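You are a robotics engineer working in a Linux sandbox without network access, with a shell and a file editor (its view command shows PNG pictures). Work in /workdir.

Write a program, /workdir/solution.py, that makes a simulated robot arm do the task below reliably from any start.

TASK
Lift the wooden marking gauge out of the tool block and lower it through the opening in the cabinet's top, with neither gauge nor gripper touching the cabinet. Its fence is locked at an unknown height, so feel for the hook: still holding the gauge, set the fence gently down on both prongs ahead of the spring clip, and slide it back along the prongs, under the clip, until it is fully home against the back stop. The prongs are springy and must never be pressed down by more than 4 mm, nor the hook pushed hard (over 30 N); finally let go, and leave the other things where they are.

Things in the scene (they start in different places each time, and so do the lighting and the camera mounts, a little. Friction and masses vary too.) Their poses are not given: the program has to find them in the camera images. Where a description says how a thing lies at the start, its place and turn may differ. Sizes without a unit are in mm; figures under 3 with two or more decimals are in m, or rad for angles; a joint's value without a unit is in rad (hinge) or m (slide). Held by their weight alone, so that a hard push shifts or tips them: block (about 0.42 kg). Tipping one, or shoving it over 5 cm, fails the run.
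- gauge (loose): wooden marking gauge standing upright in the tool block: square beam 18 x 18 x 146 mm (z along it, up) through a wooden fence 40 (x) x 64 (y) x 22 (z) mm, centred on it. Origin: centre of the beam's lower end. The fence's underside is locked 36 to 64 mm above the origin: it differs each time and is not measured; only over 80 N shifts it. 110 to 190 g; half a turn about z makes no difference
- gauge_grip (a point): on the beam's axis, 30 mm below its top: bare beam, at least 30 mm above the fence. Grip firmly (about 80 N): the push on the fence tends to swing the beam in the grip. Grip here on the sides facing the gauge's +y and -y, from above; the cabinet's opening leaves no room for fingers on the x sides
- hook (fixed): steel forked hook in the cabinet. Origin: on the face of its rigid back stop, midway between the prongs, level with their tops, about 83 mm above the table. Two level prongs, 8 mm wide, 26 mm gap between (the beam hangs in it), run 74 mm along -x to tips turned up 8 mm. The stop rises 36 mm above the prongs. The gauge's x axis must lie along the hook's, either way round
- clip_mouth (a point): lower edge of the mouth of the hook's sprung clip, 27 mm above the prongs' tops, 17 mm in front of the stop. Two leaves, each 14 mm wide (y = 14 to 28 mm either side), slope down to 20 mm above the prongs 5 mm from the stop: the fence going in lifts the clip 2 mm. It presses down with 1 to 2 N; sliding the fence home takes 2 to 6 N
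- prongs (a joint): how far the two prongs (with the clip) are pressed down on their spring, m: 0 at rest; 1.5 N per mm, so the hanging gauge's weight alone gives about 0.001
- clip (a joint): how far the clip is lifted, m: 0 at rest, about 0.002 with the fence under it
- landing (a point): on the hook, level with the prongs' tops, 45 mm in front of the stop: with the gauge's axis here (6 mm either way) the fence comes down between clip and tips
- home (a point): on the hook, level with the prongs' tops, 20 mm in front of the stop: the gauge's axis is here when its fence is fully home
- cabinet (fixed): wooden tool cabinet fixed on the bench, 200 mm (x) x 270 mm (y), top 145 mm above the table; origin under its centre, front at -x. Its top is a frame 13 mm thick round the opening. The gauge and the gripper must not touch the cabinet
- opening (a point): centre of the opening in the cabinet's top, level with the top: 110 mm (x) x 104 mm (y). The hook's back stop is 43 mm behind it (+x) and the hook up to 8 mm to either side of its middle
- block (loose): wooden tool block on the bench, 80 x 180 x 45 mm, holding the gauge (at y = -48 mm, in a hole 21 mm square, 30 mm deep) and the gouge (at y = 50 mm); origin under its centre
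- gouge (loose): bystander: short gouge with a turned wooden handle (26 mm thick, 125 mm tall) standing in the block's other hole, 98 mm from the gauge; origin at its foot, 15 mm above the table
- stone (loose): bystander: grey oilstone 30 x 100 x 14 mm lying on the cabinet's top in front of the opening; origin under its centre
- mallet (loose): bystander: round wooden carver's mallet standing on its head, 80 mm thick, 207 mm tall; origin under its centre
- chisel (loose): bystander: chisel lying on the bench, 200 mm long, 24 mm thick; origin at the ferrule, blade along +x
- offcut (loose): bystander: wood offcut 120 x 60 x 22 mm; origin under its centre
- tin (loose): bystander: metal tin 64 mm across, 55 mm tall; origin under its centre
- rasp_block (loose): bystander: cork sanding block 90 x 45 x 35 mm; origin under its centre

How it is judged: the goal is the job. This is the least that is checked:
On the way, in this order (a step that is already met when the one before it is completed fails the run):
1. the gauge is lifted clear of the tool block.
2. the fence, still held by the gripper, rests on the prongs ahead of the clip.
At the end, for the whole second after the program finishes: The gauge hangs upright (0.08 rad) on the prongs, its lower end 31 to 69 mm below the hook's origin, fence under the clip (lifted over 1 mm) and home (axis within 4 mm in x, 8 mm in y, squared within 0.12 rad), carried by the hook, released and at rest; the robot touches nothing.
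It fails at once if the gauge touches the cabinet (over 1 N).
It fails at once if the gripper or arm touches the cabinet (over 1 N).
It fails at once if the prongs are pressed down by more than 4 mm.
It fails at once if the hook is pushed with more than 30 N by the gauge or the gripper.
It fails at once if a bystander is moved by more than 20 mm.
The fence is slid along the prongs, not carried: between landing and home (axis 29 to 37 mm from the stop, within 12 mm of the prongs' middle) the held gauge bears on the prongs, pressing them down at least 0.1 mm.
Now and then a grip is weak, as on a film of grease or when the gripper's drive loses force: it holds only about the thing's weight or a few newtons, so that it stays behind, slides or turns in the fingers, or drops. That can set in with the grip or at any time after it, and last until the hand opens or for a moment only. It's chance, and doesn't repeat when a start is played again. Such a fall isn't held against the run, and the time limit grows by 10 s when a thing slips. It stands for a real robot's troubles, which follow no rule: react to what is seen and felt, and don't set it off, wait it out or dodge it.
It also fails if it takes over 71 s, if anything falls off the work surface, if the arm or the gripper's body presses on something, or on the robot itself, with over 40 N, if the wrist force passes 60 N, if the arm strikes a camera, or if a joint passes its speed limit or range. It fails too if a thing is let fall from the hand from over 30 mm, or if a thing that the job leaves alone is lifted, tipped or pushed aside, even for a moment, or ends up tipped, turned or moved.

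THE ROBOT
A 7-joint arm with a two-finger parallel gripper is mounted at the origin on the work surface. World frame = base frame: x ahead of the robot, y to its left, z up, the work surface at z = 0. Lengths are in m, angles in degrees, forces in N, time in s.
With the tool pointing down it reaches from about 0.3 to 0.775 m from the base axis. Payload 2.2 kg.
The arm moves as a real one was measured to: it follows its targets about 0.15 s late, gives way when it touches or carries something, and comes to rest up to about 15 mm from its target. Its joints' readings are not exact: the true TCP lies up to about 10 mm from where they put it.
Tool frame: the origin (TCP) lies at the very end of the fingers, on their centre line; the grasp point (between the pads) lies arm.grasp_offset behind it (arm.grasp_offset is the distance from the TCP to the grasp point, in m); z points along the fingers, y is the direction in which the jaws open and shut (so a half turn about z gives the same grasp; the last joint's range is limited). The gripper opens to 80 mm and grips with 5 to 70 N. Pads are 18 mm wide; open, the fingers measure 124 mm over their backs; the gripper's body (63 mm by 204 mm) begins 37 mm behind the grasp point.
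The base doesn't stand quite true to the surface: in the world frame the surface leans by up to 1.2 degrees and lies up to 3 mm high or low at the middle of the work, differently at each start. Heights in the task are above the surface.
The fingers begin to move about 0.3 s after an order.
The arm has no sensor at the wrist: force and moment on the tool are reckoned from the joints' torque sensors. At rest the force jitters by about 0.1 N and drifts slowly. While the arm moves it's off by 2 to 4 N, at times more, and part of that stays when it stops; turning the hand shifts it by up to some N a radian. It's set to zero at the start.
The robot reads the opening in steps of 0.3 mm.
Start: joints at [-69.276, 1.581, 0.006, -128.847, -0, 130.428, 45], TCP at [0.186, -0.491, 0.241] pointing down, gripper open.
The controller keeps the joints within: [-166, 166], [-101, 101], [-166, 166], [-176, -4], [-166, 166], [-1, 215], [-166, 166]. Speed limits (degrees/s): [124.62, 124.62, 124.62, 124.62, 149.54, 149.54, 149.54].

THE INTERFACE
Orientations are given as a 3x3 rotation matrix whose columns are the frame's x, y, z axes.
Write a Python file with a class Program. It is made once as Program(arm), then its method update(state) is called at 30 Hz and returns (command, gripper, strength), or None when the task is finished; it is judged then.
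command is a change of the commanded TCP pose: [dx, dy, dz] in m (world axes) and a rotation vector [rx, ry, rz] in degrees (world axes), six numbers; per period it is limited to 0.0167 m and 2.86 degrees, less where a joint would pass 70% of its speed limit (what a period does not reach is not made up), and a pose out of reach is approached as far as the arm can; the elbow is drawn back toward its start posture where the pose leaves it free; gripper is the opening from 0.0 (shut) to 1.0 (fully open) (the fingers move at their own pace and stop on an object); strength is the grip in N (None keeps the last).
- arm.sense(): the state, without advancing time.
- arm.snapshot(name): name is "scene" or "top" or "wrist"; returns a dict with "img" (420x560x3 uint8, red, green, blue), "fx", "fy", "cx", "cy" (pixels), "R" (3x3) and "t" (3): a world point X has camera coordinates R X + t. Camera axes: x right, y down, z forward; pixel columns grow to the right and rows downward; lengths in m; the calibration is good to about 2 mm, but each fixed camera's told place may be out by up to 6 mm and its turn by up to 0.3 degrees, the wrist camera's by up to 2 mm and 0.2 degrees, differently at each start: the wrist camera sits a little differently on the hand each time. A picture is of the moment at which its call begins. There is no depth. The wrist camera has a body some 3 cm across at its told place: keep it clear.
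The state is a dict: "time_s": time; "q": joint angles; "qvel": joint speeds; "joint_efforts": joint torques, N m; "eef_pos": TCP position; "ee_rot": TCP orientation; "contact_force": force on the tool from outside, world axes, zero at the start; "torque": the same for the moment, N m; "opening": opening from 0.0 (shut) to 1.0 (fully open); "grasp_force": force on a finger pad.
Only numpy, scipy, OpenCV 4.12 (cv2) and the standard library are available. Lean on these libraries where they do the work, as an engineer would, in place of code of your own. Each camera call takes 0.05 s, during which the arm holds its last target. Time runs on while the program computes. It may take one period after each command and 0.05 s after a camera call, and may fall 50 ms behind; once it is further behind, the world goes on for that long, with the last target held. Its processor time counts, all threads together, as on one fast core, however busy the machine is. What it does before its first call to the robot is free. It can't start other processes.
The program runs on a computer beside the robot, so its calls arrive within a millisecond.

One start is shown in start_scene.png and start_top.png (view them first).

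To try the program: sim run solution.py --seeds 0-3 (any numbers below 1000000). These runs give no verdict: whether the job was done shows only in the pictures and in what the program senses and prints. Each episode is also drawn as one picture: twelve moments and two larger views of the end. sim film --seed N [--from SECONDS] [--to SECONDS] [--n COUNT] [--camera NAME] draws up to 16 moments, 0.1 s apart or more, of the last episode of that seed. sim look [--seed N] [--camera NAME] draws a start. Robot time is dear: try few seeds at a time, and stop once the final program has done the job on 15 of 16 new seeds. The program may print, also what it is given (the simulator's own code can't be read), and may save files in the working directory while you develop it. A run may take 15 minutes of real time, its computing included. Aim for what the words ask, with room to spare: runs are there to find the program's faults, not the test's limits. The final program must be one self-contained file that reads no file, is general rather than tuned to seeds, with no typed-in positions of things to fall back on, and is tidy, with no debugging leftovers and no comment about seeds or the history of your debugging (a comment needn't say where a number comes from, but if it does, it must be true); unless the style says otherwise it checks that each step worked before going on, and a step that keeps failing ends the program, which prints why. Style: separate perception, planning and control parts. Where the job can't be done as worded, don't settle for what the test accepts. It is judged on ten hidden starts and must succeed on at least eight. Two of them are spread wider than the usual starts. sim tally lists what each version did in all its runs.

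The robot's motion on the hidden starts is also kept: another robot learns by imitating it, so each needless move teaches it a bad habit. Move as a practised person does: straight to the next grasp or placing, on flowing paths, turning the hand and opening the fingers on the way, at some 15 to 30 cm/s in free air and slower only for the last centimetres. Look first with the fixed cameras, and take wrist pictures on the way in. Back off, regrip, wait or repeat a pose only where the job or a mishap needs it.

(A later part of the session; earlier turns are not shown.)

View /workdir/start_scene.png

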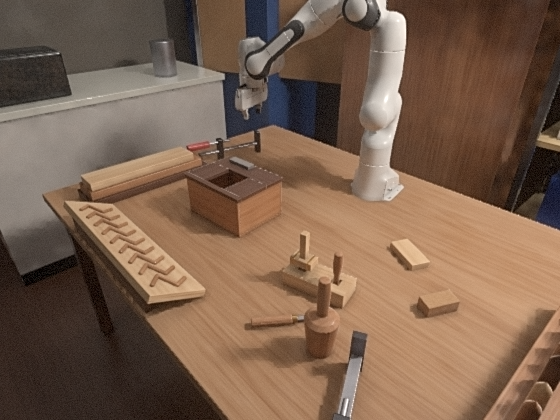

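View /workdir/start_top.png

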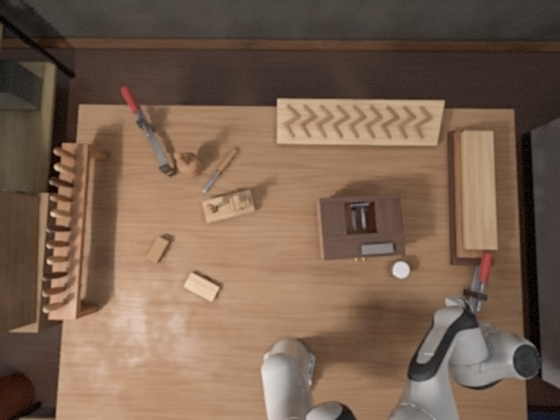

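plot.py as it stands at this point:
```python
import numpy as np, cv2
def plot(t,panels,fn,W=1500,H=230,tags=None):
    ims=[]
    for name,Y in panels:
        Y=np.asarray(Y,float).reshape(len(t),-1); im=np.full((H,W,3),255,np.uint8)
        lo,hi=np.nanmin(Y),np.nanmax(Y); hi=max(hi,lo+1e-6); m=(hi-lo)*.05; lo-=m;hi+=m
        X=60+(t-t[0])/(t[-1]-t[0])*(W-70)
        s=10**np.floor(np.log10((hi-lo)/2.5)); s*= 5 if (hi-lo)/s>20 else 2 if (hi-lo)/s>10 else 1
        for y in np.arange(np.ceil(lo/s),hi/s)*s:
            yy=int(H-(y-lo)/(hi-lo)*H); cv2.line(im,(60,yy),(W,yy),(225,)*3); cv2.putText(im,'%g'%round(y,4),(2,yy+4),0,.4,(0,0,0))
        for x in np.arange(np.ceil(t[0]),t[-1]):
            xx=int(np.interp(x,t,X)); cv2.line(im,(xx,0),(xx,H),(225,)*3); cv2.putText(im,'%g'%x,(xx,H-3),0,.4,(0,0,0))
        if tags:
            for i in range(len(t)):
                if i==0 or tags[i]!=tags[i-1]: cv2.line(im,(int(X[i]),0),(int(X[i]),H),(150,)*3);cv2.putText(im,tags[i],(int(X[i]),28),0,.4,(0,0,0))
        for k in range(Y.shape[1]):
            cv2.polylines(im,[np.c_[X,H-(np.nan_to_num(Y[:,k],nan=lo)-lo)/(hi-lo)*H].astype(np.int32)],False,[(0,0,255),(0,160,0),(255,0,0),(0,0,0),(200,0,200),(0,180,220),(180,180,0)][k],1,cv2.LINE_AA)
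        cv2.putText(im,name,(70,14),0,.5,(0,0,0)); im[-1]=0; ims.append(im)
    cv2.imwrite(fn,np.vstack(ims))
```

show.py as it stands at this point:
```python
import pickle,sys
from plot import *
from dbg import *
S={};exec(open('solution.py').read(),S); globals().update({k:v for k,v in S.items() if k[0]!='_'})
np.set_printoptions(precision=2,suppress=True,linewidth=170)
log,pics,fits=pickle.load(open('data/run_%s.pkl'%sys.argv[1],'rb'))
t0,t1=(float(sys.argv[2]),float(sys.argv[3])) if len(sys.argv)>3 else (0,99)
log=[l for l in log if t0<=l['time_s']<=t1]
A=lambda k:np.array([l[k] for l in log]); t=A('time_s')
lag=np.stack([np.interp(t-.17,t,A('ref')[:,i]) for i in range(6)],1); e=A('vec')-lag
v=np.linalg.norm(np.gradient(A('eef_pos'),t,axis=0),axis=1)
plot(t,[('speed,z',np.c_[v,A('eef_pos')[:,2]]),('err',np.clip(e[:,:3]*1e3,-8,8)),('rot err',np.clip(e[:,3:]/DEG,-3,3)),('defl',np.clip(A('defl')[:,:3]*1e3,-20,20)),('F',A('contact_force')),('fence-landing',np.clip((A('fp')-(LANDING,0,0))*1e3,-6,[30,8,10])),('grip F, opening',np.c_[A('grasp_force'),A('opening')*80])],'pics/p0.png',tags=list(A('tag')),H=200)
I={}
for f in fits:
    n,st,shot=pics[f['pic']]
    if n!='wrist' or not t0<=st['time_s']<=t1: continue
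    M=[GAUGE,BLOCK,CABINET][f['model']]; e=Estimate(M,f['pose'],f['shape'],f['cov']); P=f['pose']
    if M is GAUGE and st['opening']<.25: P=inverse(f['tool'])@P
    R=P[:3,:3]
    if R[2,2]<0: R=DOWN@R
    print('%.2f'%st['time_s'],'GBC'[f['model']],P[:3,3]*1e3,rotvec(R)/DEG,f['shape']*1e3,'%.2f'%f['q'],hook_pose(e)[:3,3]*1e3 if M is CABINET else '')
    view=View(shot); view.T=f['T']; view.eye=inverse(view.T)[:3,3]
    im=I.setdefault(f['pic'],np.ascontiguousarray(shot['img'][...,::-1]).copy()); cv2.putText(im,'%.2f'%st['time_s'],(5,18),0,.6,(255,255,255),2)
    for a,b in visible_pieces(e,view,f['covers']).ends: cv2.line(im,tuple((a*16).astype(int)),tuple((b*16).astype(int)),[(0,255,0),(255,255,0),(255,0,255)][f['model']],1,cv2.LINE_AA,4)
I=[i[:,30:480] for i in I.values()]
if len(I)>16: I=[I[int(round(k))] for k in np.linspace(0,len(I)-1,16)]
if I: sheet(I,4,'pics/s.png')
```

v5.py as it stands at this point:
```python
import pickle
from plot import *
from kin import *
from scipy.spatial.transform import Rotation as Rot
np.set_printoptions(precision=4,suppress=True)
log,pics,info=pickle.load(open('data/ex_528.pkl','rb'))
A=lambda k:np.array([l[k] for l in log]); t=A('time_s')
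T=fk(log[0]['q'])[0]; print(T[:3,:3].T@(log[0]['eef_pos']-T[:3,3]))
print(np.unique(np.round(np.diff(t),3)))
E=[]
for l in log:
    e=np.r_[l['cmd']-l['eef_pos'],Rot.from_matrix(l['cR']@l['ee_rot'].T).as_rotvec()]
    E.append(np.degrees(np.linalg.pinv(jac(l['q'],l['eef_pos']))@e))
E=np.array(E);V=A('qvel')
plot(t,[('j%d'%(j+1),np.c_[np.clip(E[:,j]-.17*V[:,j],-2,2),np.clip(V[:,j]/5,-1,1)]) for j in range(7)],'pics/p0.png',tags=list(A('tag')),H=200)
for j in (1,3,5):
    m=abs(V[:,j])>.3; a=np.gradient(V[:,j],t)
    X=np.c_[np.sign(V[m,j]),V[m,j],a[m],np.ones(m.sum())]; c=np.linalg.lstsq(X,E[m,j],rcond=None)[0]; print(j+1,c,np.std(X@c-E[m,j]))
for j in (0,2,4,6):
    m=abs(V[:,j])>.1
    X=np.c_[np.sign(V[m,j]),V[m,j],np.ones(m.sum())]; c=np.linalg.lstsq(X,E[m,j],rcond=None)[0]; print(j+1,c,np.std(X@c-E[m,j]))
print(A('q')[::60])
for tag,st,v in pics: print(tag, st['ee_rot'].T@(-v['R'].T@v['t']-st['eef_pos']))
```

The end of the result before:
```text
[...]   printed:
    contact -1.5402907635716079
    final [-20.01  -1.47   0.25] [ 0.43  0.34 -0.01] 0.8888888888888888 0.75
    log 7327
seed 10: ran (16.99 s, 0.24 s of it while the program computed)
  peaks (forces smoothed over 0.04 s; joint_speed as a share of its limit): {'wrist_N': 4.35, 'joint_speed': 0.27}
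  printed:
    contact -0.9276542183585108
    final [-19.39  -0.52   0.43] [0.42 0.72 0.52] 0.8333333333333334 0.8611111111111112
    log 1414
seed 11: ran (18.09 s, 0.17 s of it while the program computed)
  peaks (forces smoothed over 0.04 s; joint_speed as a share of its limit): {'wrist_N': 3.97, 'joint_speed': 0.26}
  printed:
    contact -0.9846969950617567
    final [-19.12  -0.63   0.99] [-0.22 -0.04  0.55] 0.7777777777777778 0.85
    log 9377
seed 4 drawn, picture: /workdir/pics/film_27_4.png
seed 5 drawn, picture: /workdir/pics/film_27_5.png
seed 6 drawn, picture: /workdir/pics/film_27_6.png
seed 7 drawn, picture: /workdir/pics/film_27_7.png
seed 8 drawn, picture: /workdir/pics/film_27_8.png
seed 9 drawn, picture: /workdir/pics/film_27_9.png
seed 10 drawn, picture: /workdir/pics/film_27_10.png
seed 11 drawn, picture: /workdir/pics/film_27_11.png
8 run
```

```bash
cd /workdir; cat > margins.py <<'E'
import pickle,sys
from plot import *
S={};exec(open('solution.py').read(),S); globals().update({k:v for k,v in S.items() if k[0]!='_'})
np.set_printoptions(precision=1,suppress=True,linewidth=170)
G=np.arange(-1.5,3.2,1/30); P=[[] for _ in range(5)]
for n in sys.argv[1:]:
    log,pics,fits=pickle.load(open('data/run_%s.pkl'%n,'rb'))
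    A=lambda k:np.array([l[k] for l in log]); t=A('time_s'); tag=A('tag'); fp=A('fp')*1e3; d=A('defl')[:,2]*1e3; F=A('contact_force')
    if not (tag=='touch').any(): print(n,'no touch'); continue
    i0=np.where(tag=='touch')[0]; i0=i0[:np.argmax(np.r_[np.diff(i0),9]>1)+1]; i1=i0[-1]
    base=np.median(d[i1-25:i1-14]); k=i1
    while d[k]>base+.08: k-=1
    z0=fp[k,2]+.05; sl=(tag=='slide'); hold=(t>=t[k])&(A('grasp_force')>1)&(t<t[i1]+4)
    w=sl&(fp[:,0]>-37)&(fp[:,0]<-29)
    gap=np.isin(tag,['lower','touch'])&(fp[:,2]<70)
    h=A('held')[i1]; gf=[f for f in fits if f['model']==0][-1]
    C=[f for f in fits if f['model']==2]
    print(n,'z0 %.1f'%z0,'press max %.1f'%(z0-fp[hold,2]).max(),'window',np.array([(z0-fp[w,2]).min(),(z0-fp[w,2]).max()]) if w.any() else None,'y max %.1f'%abs(fp[gap|sl,1]).max(),'land x %.1f'%fp[i1,0],'end x %.1f'%fp[sl,0].max(),
      'grip below top %.1f'%(146-gf['shape'][0]*1e3-h[2,3]*1e3-8.8),'held xy',h[:2,3]*1e3,'h %.0f'%(gf['shape'][0]*1e3),'hook',C[-1]['shape']*1e3,'minq G %.2f C %.2f'%(min(f['q'] for f in fits if f['model']==0),min(f['q'] for f in C[1:])), 'max defl rise %.1f'%(d[sl]-d[sl&(fp[:,0]>-41)][0]).max())
    for p,y in zip(P,(z0-fp[:,2],d-base,F[:,2]-F[k,2],F[:,0]-F[k,0],fp[:,0])): p.append(np.interp(G+t[i1],t,y))
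P=[np.array(p).T[:,:7] for p in P]
plot(G,[('press',np.clip(P[0],-2,4)),('defl z',np.clip(P[1],-1,4)),('Fz',P[2]),('Fx',P[3]),('x',P[4])],'pics/p0.png')
E
python3 margins.py 9210 1704 7703 0637 1517 7327 1414 9377 3875 2663 3881
```

View /workdir/pics/p0.png

```text
9210 z0 -1.5 press max 1.8 window [1.3 1.4] y max 0.7 land x -44.9 end x -20.2 grip below top 31.5 held xy [-1.3  0.1] h 62 hook [ 0.4 -1.8  3. ] minq G 0.67 C 0.81 max defl rise 0.2
1704 z0 -0.2 press max 2.1 window [1.6 1.7] y max 1.4 land x -44.9 end x -19.9 grip below top 31.3 held xy [-1.3 -0.5] h 44 hook [ 0.3 -2.1  0.6] minq G 0.12 C 0.67 max defl rise 0.1
7703 z0 -1.6 press max 1.8 window [1.4 1.8] y max 0.8 land x -44.7 end x -20.4 grip below top 32.2 held xy [-1.7  0.1] h 39 hook [0.4 2.1 2.2] minq G 0.65 C 0.84 max defl rise 0.2
0637 z0 -0.5 press max 2.2 window [1.7 2.1] y max 2.7 land x -44.8 end x -21.1 grip below top 32.0 held xy [-2.  -0.9] h 38 hook [ 0.2  5.9 -0.6] minq G 0.33 C 0.71 max defl rise 0.1
1517 z0 -1.8 press max 1.9 window [1.5 1.6] y max 1.7 land x -44.8 end x -20.2 grip below top 32.2 held xy [-1.6 -0.4] h 39 hook [ 0.3 -2.2  1.7] minq G 0.72 C 0.74 max defl rise 0.2
7327 z0 -1.5 press max 1.9 window [1.5 1.6] y max 0.9 land x -44.9 end x -20.2 grip below top 32.4 held xy [-1.   0.1] h 58 hook [0.3 6.7 3.3] minq G 0.11 C 0.75 max defl rise 0.5
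1414 z0 -1.1 press max 1.8 window [1.4 1.4] y max 0.4 land x -45.0 end x -20.5 grip below top 31.6 held xy [-1.4 -1.2] h 59 hook [ 0.4 -6.   2.1] minq G 0.15 C 0.77 max defl rise 0.3
9377 z0 -1.2 press max 1.8 window [1.3 1.3] y max 1.5 land x -44.8 end x -19.8 grip below top 32.1 held xy [-2.2  0.6] h 43 hook [0.5 6.3 1. ] minq G 0.65 C 0.68 max defl rise 0.5
3875 z0 -2.9 press max 2.1 window [1.5 1.7] y max 0.7 land x -44.8 end x -20.9 grip below top 32.2 held xy [-1.9  0.4] h 39 hook [0.4 6.3 2.4] minq G 0.74 C 0.71 max defl rise 0.1
2663 z0 -0.8 press max 1.7 window [1.2 1.4] y max 2.3 land x -45.8 end x -19.2 grip below top 33.0 held xy [-1.  -1.6] h 43 hook [ 0.1 -1.2  3. ] minq G 0.59 C 0.86 max defl rise 0.6
3881 z0 -1.0 press max 1.8 window [1.3 1.4] y max 2.9 land x -44.9 end x -19.9 grip below top 32.5 held xy [-1.2 -0.5] h 50 hook [0.5 3.2 0.6] minq G 0.60 C 0.67 max defl rise 0.1
```

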